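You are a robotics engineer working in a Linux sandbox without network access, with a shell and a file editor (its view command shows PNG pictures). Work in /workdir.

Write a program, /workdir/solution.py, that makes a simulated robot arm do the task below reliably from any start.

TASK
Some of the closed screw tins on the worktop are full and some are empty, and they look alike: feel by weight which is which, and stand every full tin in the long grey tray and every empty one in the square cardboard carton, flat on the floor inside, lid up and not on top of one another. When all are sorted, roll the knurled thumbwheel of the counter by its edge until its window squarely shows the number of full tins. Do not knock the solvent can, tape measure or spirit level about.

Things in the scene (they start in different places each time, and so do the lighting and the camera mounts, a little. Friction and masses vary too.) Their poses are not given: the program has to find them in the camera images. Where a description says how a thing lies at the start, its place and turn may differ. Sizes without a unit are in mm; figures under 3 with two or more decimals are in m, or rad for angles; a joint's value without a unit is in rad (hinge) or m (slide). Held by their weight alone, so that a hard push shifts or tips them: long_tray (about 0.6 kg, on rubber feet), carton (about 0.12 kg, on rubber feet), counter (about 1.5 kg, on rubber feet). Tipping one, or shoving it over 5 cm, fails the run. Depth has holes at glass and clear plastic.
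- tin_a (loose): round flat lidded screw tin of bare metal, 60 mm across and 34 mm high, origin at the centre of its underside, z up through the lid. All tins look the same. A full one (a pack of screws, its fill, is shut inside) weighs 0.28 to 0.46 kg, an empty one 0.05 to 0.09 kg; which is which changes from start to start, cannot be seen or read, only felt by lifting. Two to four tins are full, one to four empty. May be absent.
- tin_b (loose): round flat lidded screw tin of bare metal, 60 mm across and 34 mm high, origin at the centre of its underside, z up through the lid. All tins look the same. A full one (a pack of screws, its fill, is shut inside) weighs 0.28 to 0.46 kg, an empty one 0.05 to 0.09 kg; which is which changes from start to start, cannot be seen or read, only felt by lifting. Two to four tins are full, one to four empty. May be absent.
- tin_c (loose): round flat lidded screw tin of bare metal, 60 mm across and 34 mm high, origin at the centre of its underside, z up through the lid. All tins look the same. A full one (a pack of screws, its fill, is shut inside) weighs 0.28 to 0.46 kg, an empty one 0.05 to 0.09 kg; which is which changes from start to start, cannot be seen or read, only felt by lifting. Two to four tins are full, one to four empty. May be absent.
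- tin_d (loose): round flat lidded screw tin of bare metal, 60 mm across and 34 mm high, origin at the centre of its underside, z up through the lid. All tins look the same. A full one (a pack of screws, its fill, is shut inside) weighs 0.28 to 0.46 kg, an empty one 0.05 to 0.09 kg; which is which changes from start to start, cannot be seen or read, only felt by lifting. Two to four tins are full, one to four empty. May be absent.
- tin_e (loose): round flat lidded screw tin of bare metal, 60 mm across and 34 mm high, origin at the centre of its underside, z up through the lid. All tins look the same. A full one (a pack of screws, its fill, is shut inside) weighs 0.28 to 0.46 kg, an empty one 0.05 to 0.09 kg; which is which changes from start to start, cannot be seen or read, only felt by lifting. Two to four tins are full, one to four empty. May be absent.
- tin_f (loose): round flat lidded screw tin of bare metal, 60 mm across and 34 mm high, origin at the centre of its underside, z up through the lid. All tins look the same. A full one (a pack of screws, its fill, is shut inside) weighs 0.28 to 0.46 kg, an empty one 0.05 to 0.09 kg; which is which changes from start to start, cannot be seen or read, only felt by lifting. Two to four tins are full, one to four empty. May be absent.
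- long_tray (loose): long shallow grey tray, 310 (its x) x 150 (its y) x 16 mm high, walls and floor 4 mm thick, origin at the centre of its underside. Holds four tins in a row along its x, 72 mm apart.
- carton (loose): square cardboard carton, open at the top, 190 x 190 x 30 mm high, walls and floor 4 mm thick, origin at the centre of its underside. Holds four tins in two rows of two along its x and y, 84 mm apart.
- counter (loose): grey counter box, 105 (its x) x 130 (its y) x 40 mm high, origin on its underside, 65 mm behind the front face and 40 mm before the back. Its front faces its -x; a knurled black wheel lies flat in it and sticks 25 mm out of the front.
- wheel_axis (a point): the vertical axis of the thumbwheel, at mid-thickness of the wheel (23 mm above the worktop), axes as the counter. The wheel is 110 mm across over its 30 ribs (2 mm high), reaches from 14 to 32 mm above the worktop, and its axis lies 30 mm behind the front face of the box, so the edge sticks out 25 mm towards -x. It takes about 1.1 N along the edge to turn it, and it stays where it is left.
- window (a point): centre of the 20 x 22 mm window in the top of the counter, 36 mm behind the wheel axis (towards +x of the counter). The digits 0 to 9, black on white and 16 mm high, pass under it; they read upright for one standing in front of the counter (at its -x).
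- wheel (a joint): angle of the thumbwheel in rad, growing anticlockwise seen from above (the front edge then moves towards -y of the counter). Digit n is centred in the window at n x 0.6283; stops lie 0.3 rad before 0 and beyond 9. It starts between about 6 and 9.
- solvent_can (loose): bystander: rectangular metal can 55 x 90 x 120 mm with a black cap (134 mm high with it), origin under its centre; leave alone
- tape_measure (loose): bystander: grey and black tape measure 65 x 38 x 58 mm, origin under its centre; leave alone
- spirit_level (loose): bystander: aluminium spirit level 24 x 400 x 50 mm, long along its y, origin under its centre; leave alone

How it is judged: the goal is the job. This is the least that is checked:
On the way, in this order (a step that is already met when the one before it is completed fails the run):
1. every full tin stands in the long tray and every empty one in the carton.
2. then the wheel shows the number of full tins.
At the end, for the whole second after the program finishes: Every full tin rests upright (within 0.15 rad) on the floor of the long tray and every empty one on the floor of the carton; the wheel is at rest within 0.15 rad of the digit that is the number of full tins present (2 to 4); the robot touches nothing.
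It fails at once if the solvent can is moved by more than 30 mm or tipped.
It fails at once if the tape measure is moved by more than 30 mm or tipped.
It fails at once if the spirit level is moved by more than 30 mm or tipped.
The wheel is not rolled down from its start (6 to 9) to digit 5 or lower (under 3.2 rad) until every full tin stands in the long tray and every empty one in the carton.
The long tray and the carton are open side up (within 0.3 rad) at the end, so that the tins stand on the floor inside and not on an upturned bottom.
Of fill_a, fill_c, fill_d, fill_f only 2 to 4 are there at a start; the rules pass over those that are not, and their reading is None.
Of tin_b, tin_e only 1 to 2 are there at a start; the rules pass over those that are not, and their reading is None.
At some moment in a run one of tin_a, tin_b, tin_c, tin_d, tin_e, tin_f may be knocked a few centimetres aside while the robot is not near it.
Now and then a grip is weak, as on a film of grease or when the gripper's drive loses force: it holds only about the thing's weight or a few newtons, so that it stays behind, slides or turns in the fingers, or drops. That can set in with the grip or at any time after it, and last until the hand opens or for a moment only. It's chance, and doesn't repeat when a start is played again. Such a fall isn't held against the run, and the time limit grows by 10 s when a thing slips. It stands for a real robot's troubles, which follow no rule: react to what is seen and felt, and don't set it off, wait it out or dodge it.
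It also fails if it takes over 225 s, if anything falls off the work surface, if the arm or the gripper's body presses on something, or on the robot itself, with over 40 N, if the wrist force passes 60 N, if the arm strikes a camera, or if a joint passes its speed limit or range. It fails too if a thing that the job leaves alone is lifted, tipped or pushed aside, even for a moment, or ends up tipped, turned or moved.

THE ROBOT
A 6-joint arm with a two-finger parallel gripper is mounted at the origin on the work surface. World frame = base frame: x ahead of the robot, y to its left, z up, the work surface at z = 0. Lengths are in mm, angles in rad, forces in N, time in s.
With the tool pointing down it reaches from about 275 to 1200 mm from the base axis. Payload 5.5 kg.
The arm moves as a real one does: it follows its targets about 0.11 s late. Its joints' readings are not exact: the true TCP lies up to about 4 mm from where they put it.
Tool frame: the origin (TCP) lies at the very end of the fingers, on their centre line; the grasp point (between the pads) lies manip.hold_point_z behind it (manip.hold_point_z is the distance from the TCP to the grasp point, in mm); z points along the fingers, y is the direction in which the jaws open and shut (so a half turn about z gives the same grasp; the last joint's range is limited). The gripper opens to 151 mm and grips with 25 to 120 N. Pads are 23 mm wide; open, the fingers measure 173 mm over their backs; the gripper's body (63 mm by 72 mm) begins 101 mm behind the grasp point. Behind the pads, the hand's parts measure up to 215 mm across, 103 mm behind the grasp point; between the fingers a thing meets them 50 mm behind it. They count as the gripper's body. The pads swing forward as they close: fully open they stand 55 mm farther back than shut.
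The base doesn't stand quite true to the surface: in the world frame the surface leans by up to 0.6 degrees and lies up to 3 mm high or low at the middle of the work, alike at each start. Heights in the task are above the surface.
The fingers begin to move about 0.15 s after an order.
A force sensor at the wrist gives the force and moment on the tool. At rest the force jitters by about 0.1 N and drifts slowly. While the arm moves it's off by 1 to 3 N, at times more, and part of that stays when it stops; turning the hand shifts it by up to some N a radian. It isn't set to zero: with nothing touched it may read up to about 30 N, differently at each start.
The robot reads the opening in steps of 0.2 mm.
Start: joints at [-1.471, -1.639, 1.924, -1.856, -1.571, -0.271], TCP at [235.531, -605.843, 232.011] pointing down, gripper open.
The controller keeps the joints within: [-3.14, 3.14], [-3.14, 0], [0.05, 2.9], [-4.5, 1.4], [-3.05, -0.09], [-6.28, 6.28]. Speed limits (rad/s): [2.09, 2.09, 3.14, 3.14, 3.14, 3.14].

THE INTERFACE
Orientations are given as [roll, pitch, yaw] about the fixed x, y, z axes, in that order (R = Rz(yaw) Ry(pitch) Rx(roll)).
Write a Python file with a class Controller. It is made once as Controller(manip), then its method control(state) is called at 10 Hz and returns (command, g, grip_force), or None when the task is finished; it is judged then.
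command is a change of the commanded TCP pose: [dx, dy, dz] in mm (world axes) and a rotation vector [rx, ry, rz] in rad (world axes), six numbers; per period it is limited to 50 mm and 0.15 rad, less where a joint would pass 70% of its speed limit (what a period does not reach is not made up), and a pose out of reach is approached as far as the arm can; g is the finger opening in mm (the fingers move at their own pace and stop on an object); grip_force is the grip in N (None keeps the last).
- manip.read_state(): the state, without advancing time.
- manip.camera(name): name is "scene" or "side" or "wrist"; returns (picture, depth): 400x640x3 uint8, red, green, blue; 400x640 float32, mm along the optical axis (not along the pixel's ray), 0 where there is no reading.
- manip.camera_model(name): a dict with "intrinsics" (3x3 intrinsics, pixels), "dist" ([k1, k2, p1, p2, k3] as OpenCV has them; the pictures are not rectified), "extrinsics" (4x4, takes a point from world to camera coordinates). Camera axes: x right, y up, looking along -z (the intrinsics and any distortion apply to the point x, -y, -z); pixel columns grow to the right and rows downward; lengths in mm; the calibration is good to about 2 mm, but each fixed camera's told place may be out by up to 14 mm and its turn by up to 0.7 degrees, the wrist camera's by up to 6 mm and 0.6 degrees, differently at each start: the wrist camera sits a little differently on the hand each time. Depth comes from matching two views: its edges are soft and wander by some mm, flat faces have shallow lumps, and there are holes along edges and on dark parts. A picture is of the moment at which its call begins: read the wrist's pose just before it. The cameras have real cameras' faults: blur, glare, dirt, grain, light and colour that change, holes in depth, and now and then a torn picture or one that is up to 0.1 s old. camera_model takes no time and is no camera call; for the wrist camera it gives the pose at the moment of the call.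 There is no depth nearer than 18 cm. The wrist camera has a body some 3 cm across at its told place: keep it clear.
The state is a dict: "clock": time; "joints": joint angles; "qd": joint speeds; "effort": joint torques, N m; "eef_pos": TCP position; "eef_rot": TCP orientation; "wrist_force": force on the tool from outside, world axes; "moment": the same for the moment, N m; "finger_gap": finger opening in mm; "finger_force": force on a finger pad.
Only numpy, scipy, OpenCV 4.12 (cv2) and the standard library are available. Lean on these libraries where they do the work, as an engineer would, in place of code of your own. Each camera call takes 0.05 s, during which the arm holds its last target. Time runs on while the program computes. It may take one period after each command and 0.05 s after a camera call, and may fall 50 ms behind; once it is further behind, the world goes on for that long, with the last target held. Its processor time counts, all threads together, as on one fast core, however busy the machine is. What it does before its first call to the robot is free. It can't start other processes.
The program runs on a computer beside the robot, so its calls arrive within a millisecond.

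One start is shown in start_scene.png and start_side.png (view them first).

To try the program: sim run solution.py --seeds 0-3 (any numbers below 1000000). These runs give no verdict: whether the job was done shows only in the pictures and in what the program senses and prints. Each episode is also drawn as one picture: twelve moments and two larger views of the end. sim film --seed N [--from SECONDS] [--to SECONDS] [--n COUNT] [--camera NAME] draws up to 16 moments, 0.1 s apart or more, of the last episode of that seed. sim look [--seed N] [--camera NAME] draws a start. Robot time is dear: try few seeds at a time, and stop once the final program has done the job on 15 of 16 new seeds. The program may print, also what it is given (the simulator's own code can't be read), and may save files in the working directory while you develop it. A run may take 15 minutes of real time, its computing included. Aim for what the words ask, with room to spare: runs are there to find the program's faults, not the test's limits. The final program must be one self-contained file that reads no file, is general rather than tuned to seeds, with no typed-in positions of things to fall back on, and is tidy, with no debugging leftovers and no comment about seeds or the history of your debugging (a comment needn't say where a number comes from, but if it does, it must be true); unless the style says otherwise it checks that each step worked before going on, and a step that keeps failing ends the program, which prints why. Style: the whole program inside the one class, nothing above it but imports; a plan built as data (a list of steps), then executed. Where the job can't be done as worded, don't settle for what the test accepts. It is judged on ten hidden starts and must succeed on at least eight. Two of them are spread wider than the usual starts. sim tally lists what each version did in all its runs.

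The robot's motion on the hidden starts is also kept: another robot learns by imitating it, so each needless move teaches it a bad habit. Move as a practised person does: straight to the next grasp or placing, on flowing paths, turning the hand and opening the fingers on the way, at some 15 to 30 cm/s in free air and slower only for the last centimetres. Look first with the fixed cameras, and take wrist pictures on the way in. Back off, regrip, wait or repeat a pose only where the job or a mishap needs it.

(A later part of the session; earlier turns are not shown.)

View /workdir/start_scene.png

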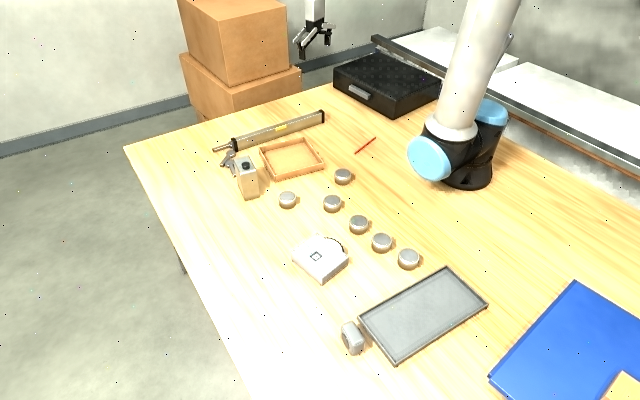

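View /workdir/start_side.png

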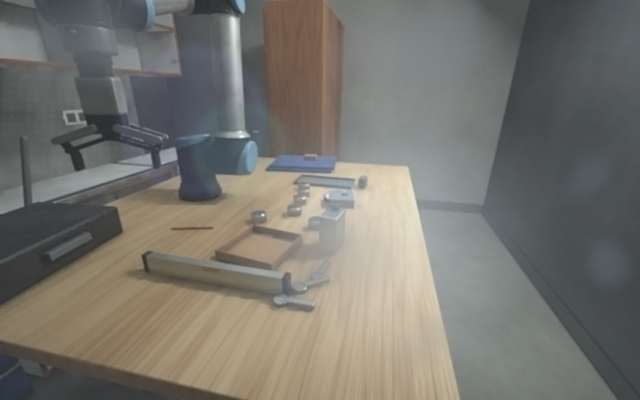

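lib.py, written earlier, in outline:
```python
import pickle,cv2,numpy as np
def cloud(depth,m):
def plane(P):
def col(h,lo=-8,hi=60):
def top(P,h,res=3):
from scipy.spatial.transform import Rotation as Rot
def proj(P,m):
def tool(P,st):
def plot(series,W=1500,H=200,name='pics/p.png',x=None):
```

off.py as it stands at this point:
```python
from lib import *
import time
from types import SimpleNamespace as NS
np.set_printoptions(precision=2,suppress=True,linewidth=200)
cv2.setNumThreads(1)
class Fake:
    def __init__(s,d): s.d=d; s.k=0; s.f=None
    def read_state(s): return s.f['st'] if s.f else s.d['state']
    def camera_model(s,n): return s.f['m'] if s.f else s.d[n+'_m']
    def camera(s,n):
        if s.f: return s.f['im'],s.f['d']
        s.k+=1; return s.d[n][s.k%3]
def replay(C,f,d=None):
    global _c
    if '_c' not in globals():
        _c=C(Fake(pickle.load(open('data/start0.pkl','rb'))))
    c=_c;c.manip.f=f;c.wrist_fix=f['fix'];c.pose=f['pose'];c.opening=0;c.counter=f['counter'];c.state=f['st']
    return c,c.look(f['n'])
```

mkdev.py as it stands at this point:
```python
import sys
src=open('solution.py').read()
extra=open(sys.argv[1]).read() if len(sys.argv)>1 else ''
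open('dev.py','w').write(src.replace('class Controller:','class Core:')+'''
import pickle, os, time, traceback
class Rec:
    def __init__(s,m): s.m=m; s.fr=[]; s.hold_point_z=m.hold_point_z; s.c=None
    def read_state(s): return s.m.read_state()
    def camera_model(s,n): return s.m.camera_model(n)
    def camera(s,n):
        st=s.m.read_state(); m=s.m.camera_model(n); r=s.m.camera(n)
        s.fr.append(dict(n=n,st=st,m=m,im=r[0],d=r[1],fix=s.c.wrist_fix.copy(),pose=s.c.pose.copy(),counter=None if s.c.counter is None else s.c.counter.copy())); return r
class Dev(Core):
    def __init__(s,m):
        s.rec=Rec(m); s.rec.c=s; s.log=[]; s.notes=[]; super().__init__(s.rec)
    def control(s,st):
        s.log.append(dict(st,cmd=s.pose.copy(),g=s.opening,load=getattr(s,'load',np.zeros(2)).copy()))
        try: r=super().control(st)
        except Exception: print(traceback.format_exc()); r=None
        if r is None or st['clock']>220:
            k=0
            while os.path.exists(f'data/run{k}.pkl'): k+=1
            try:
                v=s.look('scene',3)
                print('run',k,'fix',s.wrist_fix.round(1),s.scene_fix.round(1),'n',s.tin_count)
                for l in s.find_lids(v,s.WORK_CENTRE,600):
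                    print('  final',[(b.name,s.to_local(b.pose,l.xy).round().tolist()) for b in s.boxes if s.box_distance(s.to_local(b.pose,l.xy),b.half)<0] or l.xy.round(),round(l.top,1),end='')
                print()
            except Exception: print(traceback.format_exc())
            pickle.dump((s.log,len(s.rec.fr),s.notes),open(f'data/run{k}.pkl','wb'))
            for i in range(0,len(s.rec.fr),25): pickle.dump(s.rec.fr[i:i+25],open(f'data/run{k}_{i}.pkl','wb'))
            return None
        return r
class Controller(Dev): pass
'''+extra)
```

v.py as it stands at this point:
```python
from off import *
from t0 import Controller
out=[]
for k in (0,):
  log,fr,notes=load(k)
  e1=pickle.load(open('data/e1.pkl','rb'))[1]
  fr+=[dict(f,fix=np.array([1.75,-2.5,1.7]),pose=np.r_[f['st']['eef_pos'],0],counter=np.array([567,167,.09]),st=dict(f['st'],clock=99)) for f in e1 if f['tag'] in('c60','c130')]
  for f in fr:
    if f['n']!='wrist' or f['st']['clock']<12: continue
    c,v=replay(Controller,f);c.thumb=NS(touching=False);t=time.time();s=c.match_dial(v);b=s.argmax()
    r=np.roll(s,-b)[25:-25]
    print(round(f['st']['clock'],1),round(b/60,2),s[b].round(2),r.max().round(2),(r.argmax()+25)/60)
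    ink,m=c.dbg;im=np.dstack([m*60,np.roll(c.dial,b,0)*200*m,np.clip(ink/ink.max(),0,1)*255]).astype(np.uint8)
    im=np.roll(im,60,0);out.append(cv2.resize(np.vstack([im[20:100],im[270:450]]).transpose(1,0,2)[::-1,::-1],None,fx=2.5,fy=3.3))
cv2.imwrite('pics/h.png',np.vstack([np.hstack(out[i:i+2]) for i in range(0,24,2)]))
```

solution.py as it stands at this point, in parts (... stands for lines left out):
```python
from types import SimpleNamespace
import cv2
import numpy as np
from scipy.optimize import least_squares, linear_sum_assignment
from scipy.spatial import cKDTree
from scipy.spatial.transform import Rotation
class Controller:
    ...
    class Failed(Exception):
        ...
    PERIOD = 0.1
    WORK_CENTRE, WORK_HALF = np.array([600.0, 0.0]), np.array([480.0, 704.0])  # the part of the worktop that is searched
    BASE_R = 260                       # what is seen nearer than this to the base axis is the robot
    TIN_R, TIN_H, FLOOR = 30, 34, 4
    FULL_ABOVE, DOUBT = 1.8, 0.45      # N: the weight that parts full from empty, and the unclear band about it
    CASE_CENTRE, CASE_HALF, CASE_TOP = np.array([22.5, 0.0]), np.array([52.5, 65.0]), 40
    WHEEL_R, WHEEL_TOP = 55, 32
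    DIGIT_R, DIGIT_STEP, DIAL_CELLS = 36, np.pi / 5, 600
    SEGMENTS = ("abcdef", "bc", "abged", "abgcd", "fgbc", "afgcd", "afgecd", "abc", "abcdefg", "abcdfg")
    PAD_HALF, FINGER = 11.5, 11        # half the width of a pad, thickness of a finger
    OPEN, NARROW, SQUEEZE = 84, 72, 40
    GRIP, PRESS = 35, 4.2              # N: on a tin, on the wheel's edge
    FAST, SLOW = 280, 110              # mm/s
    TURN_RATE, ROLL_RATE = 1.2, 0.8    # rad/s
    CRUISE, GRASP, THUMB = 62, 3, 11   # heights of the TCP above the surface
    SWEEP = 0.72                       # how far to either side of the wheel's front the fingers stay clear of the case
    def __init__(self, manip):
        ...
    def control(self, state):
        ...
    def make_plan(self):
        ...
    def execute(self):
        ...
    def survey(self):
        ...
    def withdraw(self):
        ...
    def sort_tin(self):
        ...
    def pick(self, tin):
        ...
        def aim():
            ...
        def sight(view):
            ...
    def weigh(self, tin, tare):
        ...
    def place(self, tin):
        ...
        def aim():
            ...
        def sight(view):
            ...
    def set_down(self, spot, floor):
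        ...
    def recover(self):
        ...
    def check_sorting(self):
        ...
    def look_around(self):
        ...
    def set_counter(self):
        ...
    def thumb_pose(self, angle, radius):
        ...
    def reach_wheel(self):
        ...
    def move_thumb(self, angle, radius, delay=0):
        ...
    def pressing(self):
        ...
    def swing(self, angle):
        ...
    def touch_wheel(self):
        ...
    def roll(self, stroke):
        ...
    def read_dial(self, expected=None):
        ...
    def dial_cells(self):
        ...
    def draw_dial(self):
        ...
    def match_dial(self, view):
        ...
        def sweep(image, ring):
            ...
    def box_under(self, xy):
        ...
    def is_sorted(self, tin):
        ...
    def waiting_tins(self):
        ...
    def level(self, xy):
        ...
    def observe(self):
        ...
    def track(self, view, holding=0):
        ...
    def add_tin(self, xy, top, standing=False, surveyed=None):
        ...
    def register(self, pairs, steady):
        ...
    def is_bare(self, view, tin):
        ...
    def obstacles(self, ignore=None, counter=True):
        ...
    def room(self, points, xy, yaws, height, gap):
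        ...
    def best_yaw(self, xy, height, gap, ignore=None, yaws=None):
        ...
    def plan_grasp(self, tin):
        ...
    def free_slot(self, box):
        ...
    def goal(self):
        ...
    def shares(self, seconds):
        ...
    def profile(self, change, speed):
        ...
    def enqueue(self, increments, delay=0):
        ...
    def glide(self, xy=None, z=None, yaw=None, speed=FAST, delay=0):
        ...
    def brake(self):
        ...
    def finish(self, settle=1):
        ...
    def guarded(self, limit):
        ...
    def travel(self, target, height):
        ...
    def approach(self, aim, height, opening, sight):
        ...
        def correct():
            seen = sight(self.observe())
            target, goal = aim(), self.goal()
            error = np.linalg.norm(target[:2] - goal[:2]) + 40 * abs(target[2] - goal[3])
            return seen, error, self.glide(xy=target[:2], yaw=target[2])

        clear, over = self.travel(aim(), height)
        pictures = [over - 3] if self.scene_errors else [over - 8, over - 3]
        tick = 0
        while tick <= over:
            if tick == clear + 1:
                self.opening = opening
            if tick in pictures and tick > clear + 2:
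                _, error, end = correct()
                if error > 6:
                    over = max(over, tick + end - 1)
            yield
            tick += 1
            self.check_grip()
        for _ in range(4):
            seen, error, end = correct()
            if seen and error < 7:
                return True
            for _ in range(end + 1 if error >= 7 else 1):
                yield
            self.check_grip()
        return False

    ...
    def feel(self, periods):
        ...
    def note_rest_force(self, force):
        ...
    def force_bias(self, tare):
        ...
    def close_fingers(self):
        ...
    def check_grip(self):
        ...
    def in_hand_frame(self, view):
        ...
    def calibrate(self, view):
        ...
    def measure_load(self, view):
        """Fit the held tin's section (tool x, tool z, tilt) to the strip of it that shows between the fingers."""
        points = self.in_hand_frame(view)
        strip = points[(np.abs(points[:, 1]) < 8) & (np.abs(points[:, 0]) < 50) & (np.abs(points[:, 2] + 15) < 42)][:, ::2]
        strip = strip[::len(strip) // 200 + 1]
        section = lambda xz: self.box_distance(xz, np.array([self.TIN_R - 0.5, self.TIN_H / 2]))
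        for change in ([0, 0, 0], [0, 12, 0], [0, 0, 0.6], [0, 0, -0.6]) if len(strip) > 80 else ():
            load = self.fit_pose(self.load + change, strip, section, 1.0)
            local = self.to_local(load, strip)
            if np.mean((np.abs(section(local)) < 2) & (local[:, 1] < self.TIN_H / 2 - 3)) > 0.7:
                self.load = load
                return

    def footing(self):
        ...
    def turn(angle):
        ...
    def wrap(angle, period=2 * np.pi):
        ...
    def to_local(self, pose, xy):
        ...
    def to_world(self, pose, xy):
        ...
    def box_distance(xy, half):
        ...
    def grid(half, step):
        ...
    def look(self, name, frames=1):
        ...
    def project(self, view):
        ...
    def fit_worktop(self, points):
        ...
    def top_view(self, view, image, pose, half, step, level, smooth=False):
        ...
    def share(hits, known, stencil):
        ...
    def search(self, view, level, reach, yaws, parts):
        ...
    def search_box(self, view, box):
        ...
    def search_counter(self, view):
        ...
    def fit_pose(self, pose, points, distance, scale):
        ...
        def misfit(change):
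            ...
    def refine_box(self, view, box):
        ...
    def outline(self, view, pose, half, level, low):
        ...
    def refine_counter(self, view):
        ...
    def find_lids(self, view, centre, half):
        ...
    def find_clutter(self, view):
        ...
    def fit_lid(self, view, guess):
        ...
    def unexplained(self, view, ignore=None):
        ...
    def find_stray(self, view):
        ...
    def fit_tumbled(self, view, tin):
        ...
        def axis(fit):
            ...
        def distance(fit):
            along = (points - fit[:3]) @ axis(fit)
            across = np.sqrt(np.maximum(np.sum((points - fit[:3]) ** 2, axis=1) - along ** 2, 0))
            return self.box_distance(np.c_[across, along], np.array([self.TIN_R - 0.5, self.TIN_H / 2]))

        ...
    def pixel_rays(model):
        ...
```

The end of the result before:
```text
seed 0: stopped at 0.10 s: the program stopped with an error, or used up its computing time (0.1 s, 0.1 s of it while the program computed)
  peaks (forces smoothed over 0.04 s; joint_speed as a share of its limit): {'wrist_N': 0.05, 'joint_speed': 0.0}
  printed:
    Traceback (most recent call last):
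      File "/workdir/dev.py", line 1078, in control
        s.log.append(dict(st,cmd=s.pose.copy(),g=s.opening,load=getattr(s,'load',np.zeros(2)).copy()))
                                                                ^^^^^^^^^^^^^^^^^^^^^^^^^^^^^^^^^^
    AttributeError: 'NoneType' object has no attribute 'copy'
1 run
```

```bash
cd /workdir; sed -i "s/load=getattr(s,'load',np.zeros(2)).copy()/load=np.zeros(3) if s.load is None else s.load.copy()/" mkdev.py; python3 mkdev.py; sim run dev.py --seeds 0
```

```text
seed 0: ran (52.3 s, 0.5 s of it while the program computed)
  peaks (forces smoothed over 0.04 s; joint_speed as a share of its limit): {'wrist_N': 12.95, 'joint_speed': 0.53}
  printed:
    5.8 s: a tin of 3.05 N, full
    14.1 s: a tin of 3.44 N, full
    20.9 s: a tin of 0.75 N, empty
    27.9 s: a tin of 3.90 N, full
    36.3 s: a tin of 4.09 N, full
    43.1 s: the counter shows 6.73 and is to show 4
    49.8 s: the counter shows 4.03
    Done.
    run 1 fix [ 1.5 -2.5  1.8] [ 9.3 -7.6] n 5
      final [('tray', [108.0, -0.0])] 38.9  final [('tray', [36.0, -0.0])] 37.7  final [('carton', [38.0, 34.0])] 37.3  final [('tray', [-104.0, -3.0])] 37.0  final [('tray', [-34.0, -2.0])] 38.8
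seed 0 drawn, picture: /workdir/pics/film_13_0.png
1 run
```

View /workdir/pics/film_13_0.png

```bash
cd /workdir; cat > pl.py <<'E'
import sys
from lib import *
k=int(sys.argv[1]);log=pickle.load(open(f'data/run{k}.pkl','rb'))[0]
if len(sys.argv)>2: log=[l for l in log if float(sys.argv[2])<=l['clock']<=float(sys.argv[3])]
A=lambda k:np.array([l[k] for l in log]);t=A('clock');P=A('eef_pos');V=np.gradient(P,t,axis=0)
plot([('xy',P[:,:2]),('z',np.minimum(P[:,2],110)),('speed xy, z',np.c_[np.hypot(V[:,0],V[:,1]),abs(V[:,2])]),('yaw',A('eef_rot')[:,2]),('F',A('wrist_force')-A('wrist_force')[0]),('gap,ff',np.c_[np.minimum(A('finger_gap'),90),A('finger_force')]),('load',A('load')*[1,1,57])],x=t,W=1900,H=190)
E
python3 pl.py 1
```

View /workdir/pics/p.png

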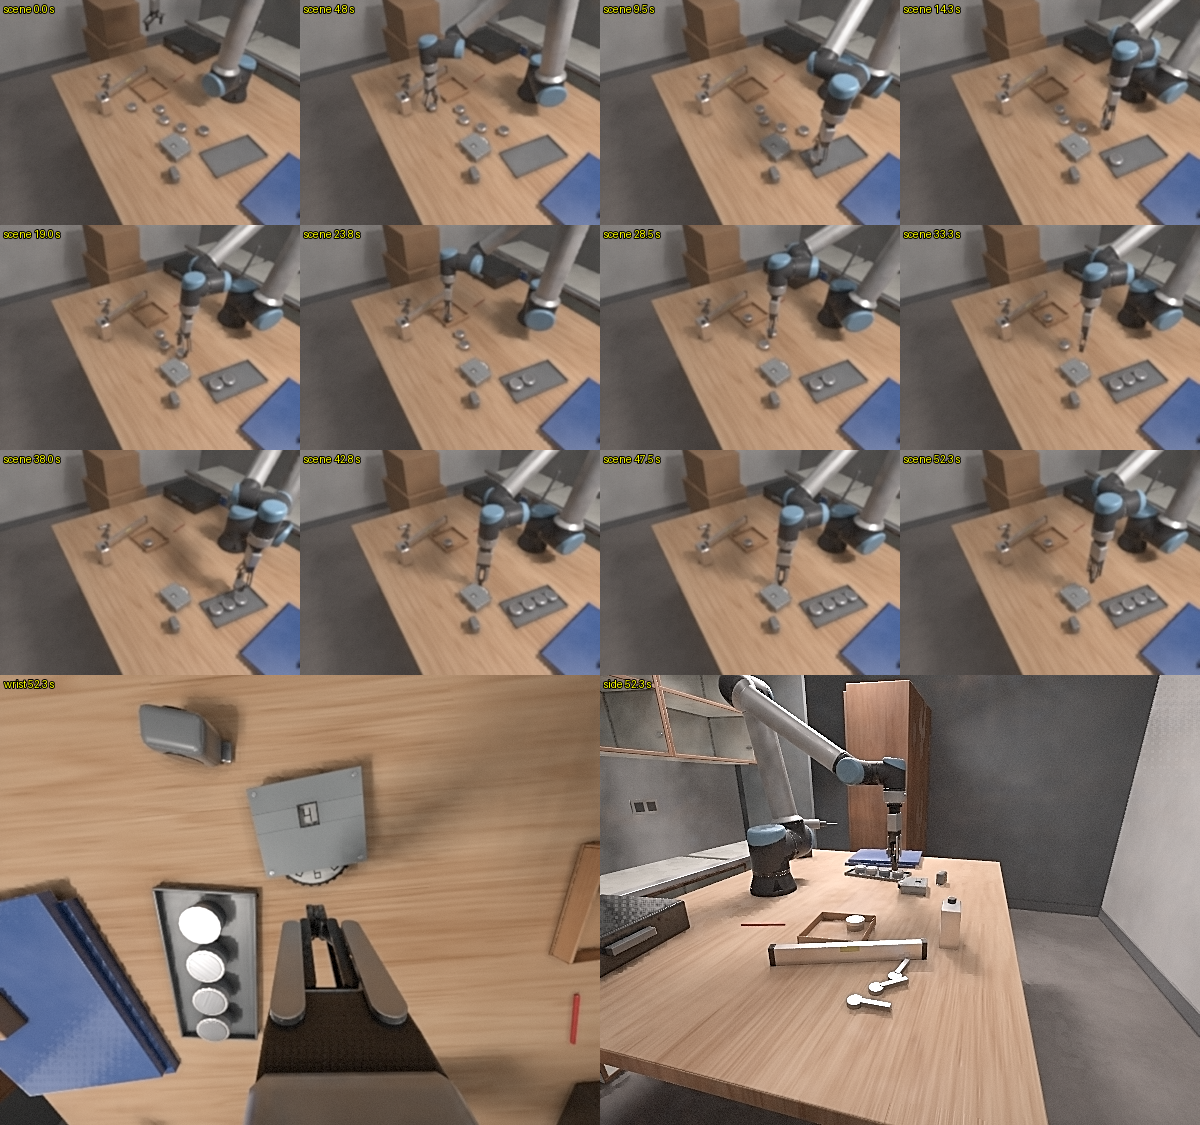

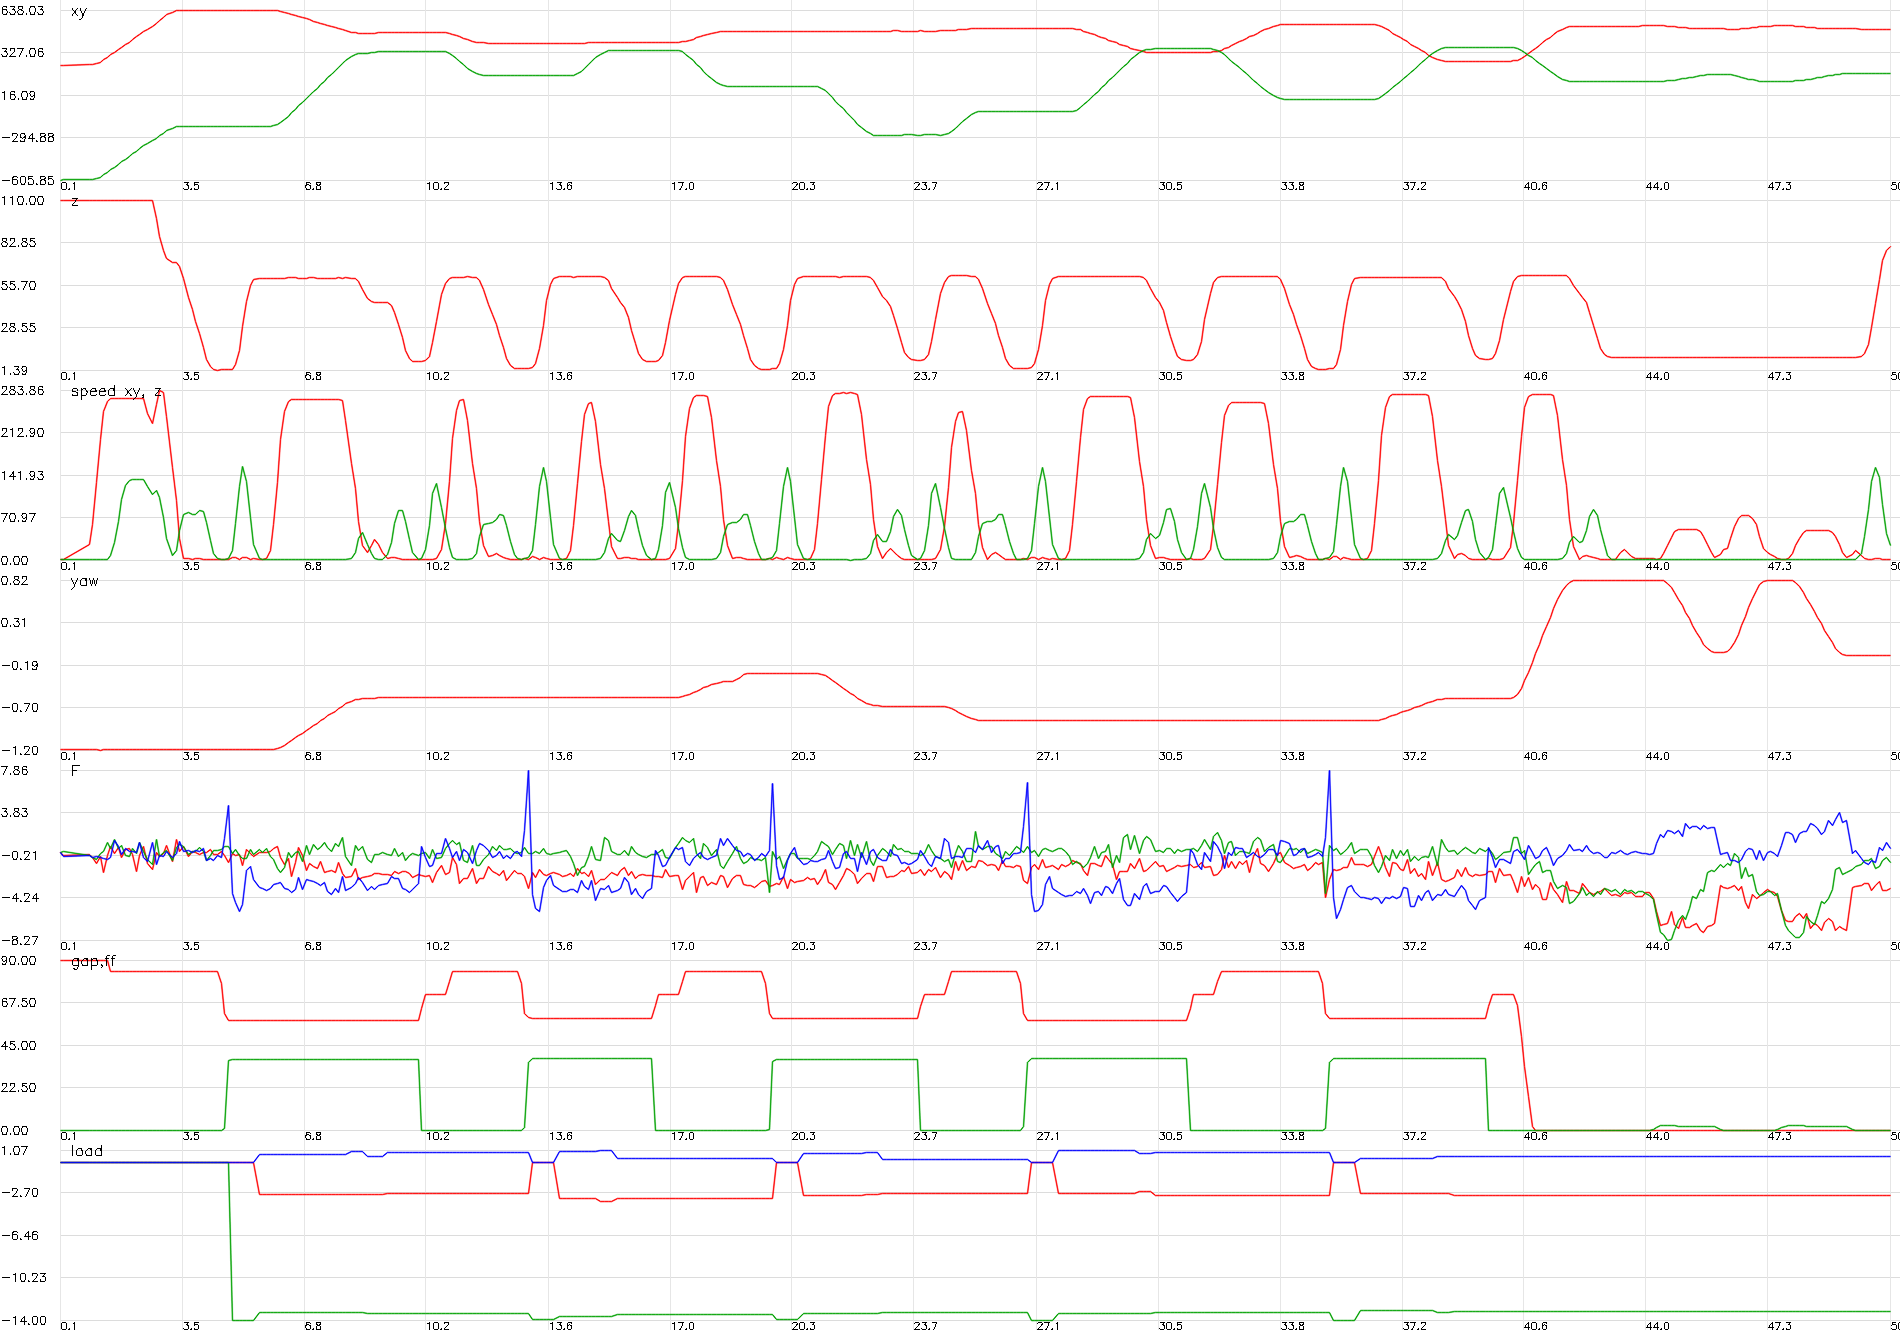

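```bash
cd /workdir; cat > v.py <<'E'
from off import *
from solution import Controller
log,fr,notes=load(1);out=[]
for f in fr:
    t=f['st']['clock']
    if f['n']!='wrist' or not 10<t<17.5: continue
    c,v=replay(Controller,f);v.blur=0
    L=c.find_lids(v,v.tcp[:2],240)
    print(round(t,1),v.tcp.round(1),round(v.gap,1),[(*l.xy.round(1).tolist(),round(l.top,1)) for l in L],(v.plane@[*v.tcp[:2],1]).round(1))
    T=c.in_hand_frame(v);S=T[(abs(T[:,1])<8)&(abs(T[:,0])<50)]
    im=np.zeros((400,400,3),np.uint8)
    for p in S: cv2.circle(im,(int(200+p[0]*4),int(200+p[2]*4)),1,(255,255,255))
    for x in(-30,0,30):cv2.line(im,(200+x*4,0),(200+x*4,400),(0,0,255))
    h=col(np.nan_to_num(v.height,nan=-99),-8,100);h[np.isnan(v.height)]=0
    out.append(np.hstack([im,cv2.resize(f['im'][100:300,250:450,::-1],(400,400)),cv2.resize(h[100:300,250:450],(400,400))]))
cv2.imwrite('pics/h.png',np.vstack(out[2:7]))
E
python3 v.py
```

View /workdir/pics/h.png

```text
10.5 [471.9 334.4  32.6] 71.9 [(396.4, 161.6, 33.9), (472.0, 334.8, 38.4), (485.1, 84.4, 34.5)] -1.6
11.4 [419.3 212.9  60.8] 83.9 [(483.1, 81.8, 33.8), (395.2, 160.4, 33.9), (470.7, 333.1, 38.2)] -1.0
11.8 [397.  162.4  52.6] 83.9 [(482.2, 80.2, 33.9), (394.2, 158.8, 34.0), (469.5, 332.3, 38.4)] -3.5
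13.8 [394.3 158.7  60.1] 59.3 [(482.4, 81.1, 33.8), (469.5, 332.3, 38.3)] -0.6
14.9 [399.8 288.5  61. ] 59.3 [(470.8, 334.7, 38.2)] -1.0
15.4 [402.1 343.3  53.5] 59.3 [(471.1, 335.7, 38.2)] -1.1
17.0 [400.7 343.6  32.8] 71.9 [(471.0, 335.5, 38.2), (400.6, 344.4, 38.4)] -1.1
```

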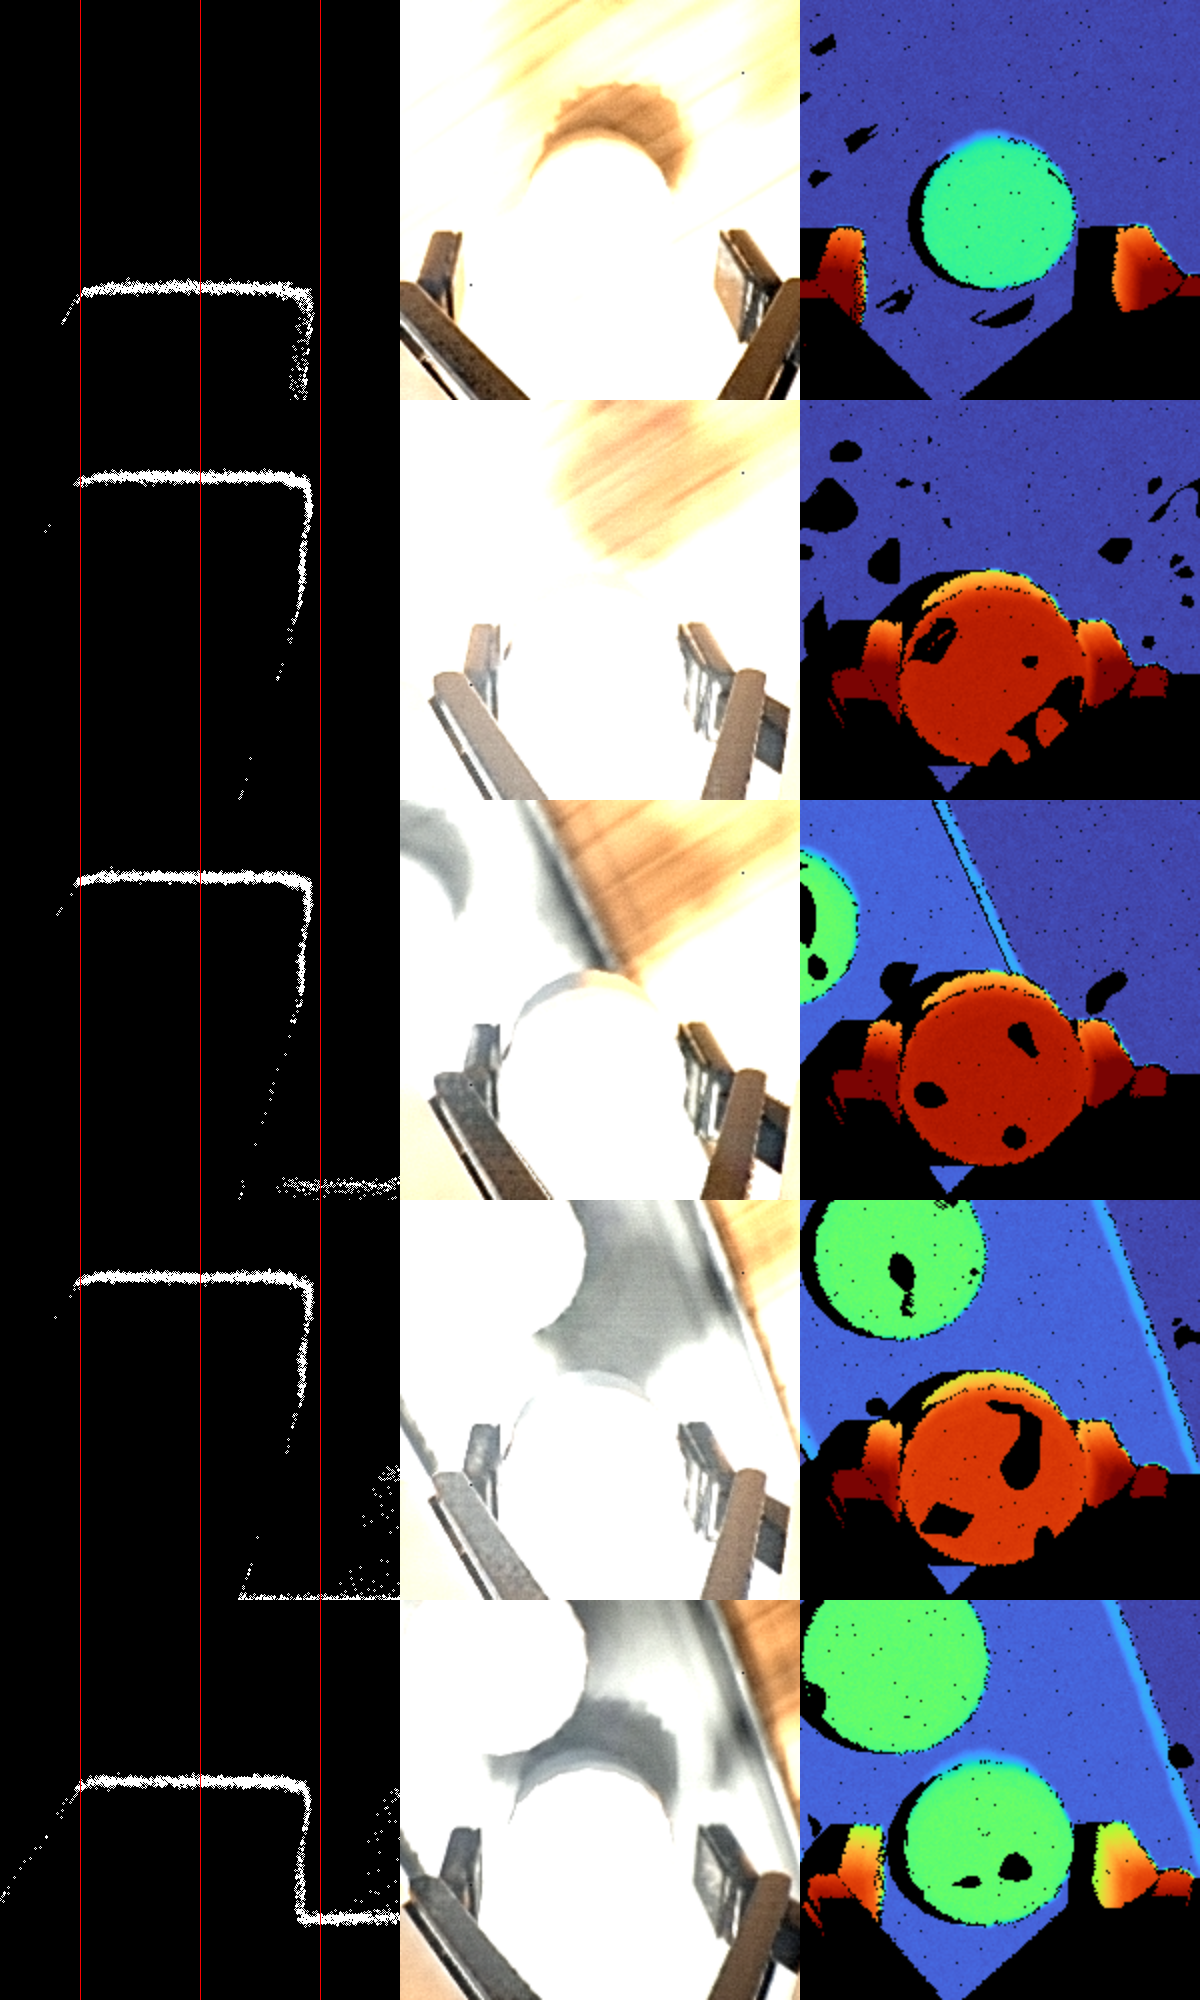

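```bash
cd /workdir; python3 - <<'E'
s=open('solution.py').read()
s=s.replace("section = lambda xz: self.box_distance(xz, np.array([self.TIN_R - 0.5, self.TIN_H / 2]))","section = lambda xz: self.box_distance(xz, np.array([self.TIN_R - 2, self.TIN_H / 2]))")
s=s.replace("np.c_[across, along], np.array([self.TIN_R - 0.5,","np.c_[across, along], np.array([self.TIN_R - 1.5,")
s=s.replace('''            if seen and error < 7:
                return True
            for _ in range(end + 1 if error >= 7 else 1):
                yield
            self.check_grip()
        return False
''','''            done = seen and error < 15
            for _ in range(int(error // 7) if done else end + 1 if error > 3 else 1):
                yield
            self.check_grip()
            if done:
                return True
        return False
''')
open('solution.py','w').write(s)
E
python3 mkdev.py; sim run dev.py --seeds 1,3,4,5
```

```text
seed 1: ran (56.13 s, 0.43 s of it while the program computed)
  peaks (forces smoothed over 0.04 s; joint_speed as a share of its limit): {'wrist_N': 12.91, 'joint_speed': 0.4}
  printed:
    5.8 s: a tin of 0.78 N, empty
    12.2 s: a tin of 3.30 N, full
    19.8 s: a tin of 3.93 N, full
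    26.4 s: a tin of 0.98 N, empty
    34.2 s: a tin of 4.00 N, full
    41.5 s: the counter shows 8.82 and is to show 3
    53.7 s: the counter shows 3.05
    Done.
    run 3 fix [0.5 3.2 1.6] [-9.8 -6.6] n 5
      final [('tray', [35.0, -0.0])] 38.4  final [('carton', [40.0, 45.0])] 37.5  final [('tray', [-109.0, -4.0])] 38.0  final [('tray', [-41.0, -1.0])] 38.5
seed 3: ran (56.23 s, 0.33 s of it while the program computed)
  peaks (forces smoothed over 0.04 s; joint_speed as a share of its limit): {'wrist_N': 12.17, 'joint_speed': 0.42}
  printed:
    5.2 s: a tin of 4.39 N, full
    13.1 s: a tin of 3.80 N, full
    19.8 s: a tin of 4.43 N, full
    26.8 s: a tin of 1.08 N, empty
    33.5 s: a tin of 0.73 N, empty
    40.2 s: a tin of 3.95 N, full
    47.4 s: the counter shows 6.67 and is to show 4
    53.7 s: the counter shows 4.00
    Done.
    run 4 fix [-1.7 -1.   2.3] [-7.1 -4.9] n 6
      final [('tray', [103.0, 1.0])] 38.7  final [('tray', [31.0, 1.0])] 38.3  final [('carton', [-36.0, 39.0])] 39.1  final [('tray', [-112.0, -0.0])] 37.7  final [('carton', [40.0, 40.0])] 40.0  final [('tray', [-39.0, 1.0])] 37.8
seed 4: ran (53.82 s, 0.47 s of it while the program computed)
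  peaks (forces smoothed over 0.04 s; joint_speed as a share of its limit): {'wrist_N': 10.99, 'joint_speed': 0.4}
  printed:
    5.6 s: a tin of 0.69 N, empty
    11.8 s: a tin of 1.13 N, empty
    18.6 s: a tin of 0.93 N, empty
    26.3 s: a tin of 3.10 N, full
    32.9 s: a tin of 4.21 N, full
    39.1 s: the counter shows 7.27 and is to show 2
    51.2 s: the counter shows 1.98
    Done.
    run 2 fix [-2.4 -1.  -4.2] [ 0.8 -6.5] n 5
      final [('carton', [39.0, 39.0])] 37.4  final [('tray', [34.0, -3.0])] 37.5  final [('tray', [-39.0, -5.0])] 37.9  final [('carton', [-38.0, -40.0])] 37.1  final [('carton', [-34.0, 37.0])] 38.4
seed 5: ran (58.57 s, 0.57 s of it while the program computed)
  peaks (forces smoothed over 0.04 s; joint_speed as a share of its limit): {'wrist_N': 12.3, 'joint_speed': 0.41}
  printed:
    5.6 s: a tin of 1.16 N, empty
    12.2 s: a tin of 4.22 N, full
    19.9 s: a tin of 3.05 N, full
    26.6 s: a tin of 4.15 N, full
    34.0 s: a tin of 3.63 N, full
    42.6 s: a tin of 1.26 N, empty
    49.2 s: the counter shows 7.23 and is to show 4
    56.0 s: the counter shows 4.00
    Done.
    run 5 fix [-5.4 -2.2 -3.2] [-9.9 -0.3] n 6
      final [('tray', [27.0, -5.0])] 37.4  final [('tray', [101.0, -1.0])] 38.6  final [('carton', [42.0, 37.0])] 38.1  final [('tray', [-114.0, -5.0])] 38.1  final [('tray', [-40.0, -2.0])] 37.8
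seed 1 drawn, picture: /workdir/pics/film_17_1.png
seed 3 drawn, picture: /workdir/pics/film_17_3.png
seed 4 drawn, picture: /workdir/pics/film_17_4.png
seed 5 drawn, picture: /workdir/pics/film_17_5.png
4 run
```

```bash
cd /workdir; cat > v.py <<'E'
from off import *
import sys
np.set_printoptions(precision=1,suppress=True,linewidth=250,floatmode='fixed')
for k in map(int,sys.argv[1:]):
    log=pickle.load(open(f'data/run{k}.pkl','rb'))[0]
    F=np.array([l['wrist_force'][2] for l in log]);F-=F[:2].mean();g=np.array([l['g'] for l in log])
    for i in np.flatnonzero((g[1:]==40)&(g[:-1]>40)):
        j=i+1+np.argmax(g[i+1:]>40)
        print(k,round(log[i]['clock'],1),F[i-4:i+1],'tare',F[i+1:i+3],F[i+3:i+12],'w',F[i+12:i+16],'carry',F[i+18:j-8].mean().round(2),'after',F[j+14:j+30].mean().round(2))
E
python3 v.py 1 2 3 4 5
cat > ends.py <<'E'
import cv2,sys,numpy as np
ims=[cv2.imread(f)[675:] for f in sys.argv[1:]]
ims=[np.hstack([i[:,:600],cv2.resize(i[60:360,750:1150],(600,450))]) for i in ims]
if len(ims)>4:
    ims=[cv2.resize(i,None,fx=.8,fy=.8,interpolation=cv2.INTER_AREA) for i in ims]
    if len(ims)%2: ims.append(ims[0]*0)
    ims=[np.hstack(ims[i:i+2]) for i in range(0,len(ims),2)]
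cv2.imwrite('pics/ends.png',np.vstack(ims))
E
python3 ends.py pics/film_17_*.png
```

View /workdir/pics/ends.png

```text
1 4.4 [ 0.3  0.6 -0.6 -0.3 -0.6] tare [-0.1 -0.3] [ 1.5  4.7 -3.7 -4.6 -5.4 -4.7 -1.6 -1.1 -2.4] w [-3.1 -3.2 -3.4 -3.2] carry -2.97 after 0.71
1 12.7 [ 0.3 -0.4 -0.1 -0.4  0.2] tare [ 0.3 -0.2] [ 2.3  8.0 -3.8 -5.2 -5.5 -3.1 -2.4 -2.0 -2.9] w [-3.3 -3.5 -3.5 -3.3] carry -3.21 after 0.21
1 19.4 [-0.2  0.1 -0.0 -0.6 -0.3] tare [ 0.1 -0.2] [ 0.4  6.7 -1.1 -2.4 -2.2 -0.6  0.1  0.6 -0.3] w [-1.0 -0.8 -0.6 -0.6] carry -0.39 after 0.82
1 26.5 [ 0.8 -0.9 -0.4 -0.4  0.1] tare [0.0 0.2] [ 2.7  6.8 -3.8 -5.4 -5.3 -4.7 -2.8 -2.1 -3.2] w [-3.6 -3.8 -3.9 -3.9] carry -3.65 after 0.29
1 34.8 [ 0.5  0.6 -0.3 -0.2 -0.0] tare [ 0.2 -0.2] [ 1.6  8.0 -4.1 -6.1 -5.3 -4.3 -3.1 -2.9 -3.5] w [-4.1 -4.1 -4.2 -4.3] carry -3.99 after 0.19
2 4.2 [ 0.4 -0.7 -0.4 -0.9  0.0] tare [-0.1 -0.2] [ 2.1  6.8 -1.7 -1.3 -1.9 -1.1  0.2  0.4  0.1] w [-0.8 -0.9 -0.8 -0.8] carry -0.93 after 0.36
2 10.3 [ 0.5 -0.4 -0.2 -0.5 -0.1] tare [0.1 0.1] [-0.1  4.8 -1.3 -2.3 -1.6 -0.4  0.5  0.1 -0.4] w [-1.0 -0.9 -1.0 -0.7] carry -0.54 after 0.2
2 17.2 [ 0.6  0.1  0.1 -0.4 -0.0] tare [0.4 0.0] [ 0.8  5.5 -1.1 -1.7 -2.4 -1.2  0.7  0.7 -0.8] w [-0.8 -0.6 -0.6 -0.8] carry -0.37 after 0.12
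2 24.8 [-0.2 -0.2 -0.8 -0.6 -0.3] tare [-0.2 -0.2] [ 1.5  6.5 -4.2 -5.1 -5.4 -4.5 -2.2 -2.3 -2.6] w [-3.1 -3.4 -3.4 -3.7] carry -3.2 after 0.24
2 31.5 [-0.3  0.6 -0.2 -0.6 -0.2] tare [ 0.2 -0.0] [-0.2  6.5 -4.9 -5.9 -6.1 -4.6 -2.9 -3.1 -3.4] w [-4.1 -4.1 -4.1 -4.2] carry -3.89 after -0.08
3 4.4 [-0.9 -0.6 -0.4 -0.7 -0.2] tare [-0.0 -0.1] [-0.3  3.2 -1.5 -1.6 -2.3 -0.4 -0.2  0.1 -0.3] w [-0.9 -0.8 -0.8 -1.4] carry -0.29 after 0.33
3 10.7 [ 0.3  1.0 -0.9 -1.0 -0.2] tare [-0.1 -0.1] [ 3.3  7.0 -3.6 -4.6 -5.5 -3.6 -2.0 -1.9 -2.1] w [-3.4 -3.4 -3.3 -3.3] carry -2.96 after 0.61
3 18.4 [ 0.1 -0.0 -0.0 -0.1  0.1] tare [0.2 0.0] [ 1.4  6.4 -4.1 -5.2 -5.5 -4.2 -2.9 -2.1 -3.1] w [-3.8 -3.7 -4.0 -3.6] carry -3.5 after 0.05
3 24.9 [-0.1 -0.6 -0.5 -0.6 -0.2] tare [ 0.0 -0.1] [-0.2  5.2 -0.8 -2.7 -2.2 -1.5  1.0  0.9  0.0] w [-1.1 -1.0 -0.8 -1.0] carry -0.51 after 0.15
3 32.8 [-0.0 -0.4 -0.5 -0.3  0.0] tare [0.3 0.1] [ 2.4  3.2 -4.1 -5.5 -5.4 -3.8 -1.6 -2.2 -3.0] w [-4.0 -3.6 -3.7 -3.7] carry -3.26 after -0.14
4 3.7 [ 0.3 -0.2 -0.8 -1.0 -0.3] tare [-0.3 -0.2] [ 2.5  7.1 -4.7 -6.5 -6.1 -4.7 -2.9 -3.2 -3.7] w [-4.5 -4.7 -4.7 -4.7] carry -4.48 after 0.15
4 11.7 [-0.3  0.1 -0.9 -0.5 -0.4] tare [-0.2 -0.3] [-0.2  6.7 -3.9 -5.0 -5.4 -4.3 -2.8 -2.3 -3.2] w [-4.2 -4.0 -4.0 -3.9] carry -3.95 after -0.03
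4 18.3 [ 0.1  0.1 -0.5 -0.3 -0.0] tare [ 0.0 -0.1] [ 1.1  5.8 -4.8 -5.7 -5.8 -5.1 -3.3 -2.8 -3.4] w [-4.5 -4.4 -4.5 -4.3] carry -4.27 after 0.01
4 25.4 [ 0.2 -0.6 -0.6 -0.7 -0.3] tare [ 0.1 -0.4] [-0.2  4.2 -1.1 -3.0 -3.1 -1.0  0.5  0.3 -0.3] w [-1.4 -1.1 -1.2 -1.2] carry -1.3 after 0.25
4 32.0 [ 0.2  0.0 -1.1 -1.3 -0.2] tare [-0.0 -0.2] [-0.2  4.9 -1.3 -2.0 -2.1 -0.3  0.3  0.6  0.0] w [-0.7 -0.9 -0.9 -1.0] carry -0.24 after 0.16
4 38.8 [-0.4  0.0 -0.3 -0.6 -0.4] tare [-0.0 -0.0] [ 0.1  5.9 -4.4 -5.0 -5.9 -4.2 -2.4 -2.4 -3.6] w [-3.9 -4.0 -4.0 -4.3] carry -3.51 after 0.36
5 4.2 [ 0.0 -0.4 -0.2 -0.6 -0.2] tare [ 0.1 -0.1] [-0.3  5.2 -1.6 -2.2 -2.9 -1.4 -0.0  0.9 -0.4] w [-1.0 -1.3 -1.2 -1.0] carry -1.09 after 0.73
5 10.7 [ 0.8 -0.2 -0.4 -0.4  0.1] tare [ 0.2 -0.0] [ 0.2  7.2 -4.6 -5.7 -5.1 -4.1 -2.3 -2.7 -3.2] w [-4.2 -4.2 -4.0 -4.3] carry -4.04 after 0.06
5 18.5 [ 0.5  0.4 -0.7 -0.5 -0.3] tare [ 0.1 -0.2] [-0.2  6.8 -3.8 -5.0 -5.4 -4.0 -1.8 -1.8 -2.8] w [-2.9 -3.4 -3.1 -3.1] carry -3.17 after -0.18
5 25.1 [-0.3 -0.2 -0.4 -0.4  0.1] tare [-0.3 -0.1] [-0.1  7.5 -4.7 -5.5 -6.2 -4.6 -2.0 -2.0 -3.6] w [-4.3 -4.3 -4.5 -4.2] carry -3.74 after 0.34
5 32.6 [-0.4 -0.1 -0.9 -0.3 -0.0] tare [ 0.1 -0.1] [ 0.8  7.7 -4.3 -5.4 -5.2 -3.5 -1.8 -1.9 -3.1] w [-3.6 -3.7 -3.7 -3.5] carry -3.77 after 0.31
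5 41.1 [ 0.1  0.5 -0.1 -0.4  0.5] tare [0.4 0.0] [ 0.1  5.2 -1.6 -1.9 -2.3 -0.2  0.2  0.7 -0.3] w [-1.1 -1.0 -1.1 -1.1] carry -0.71 after -0.17
```

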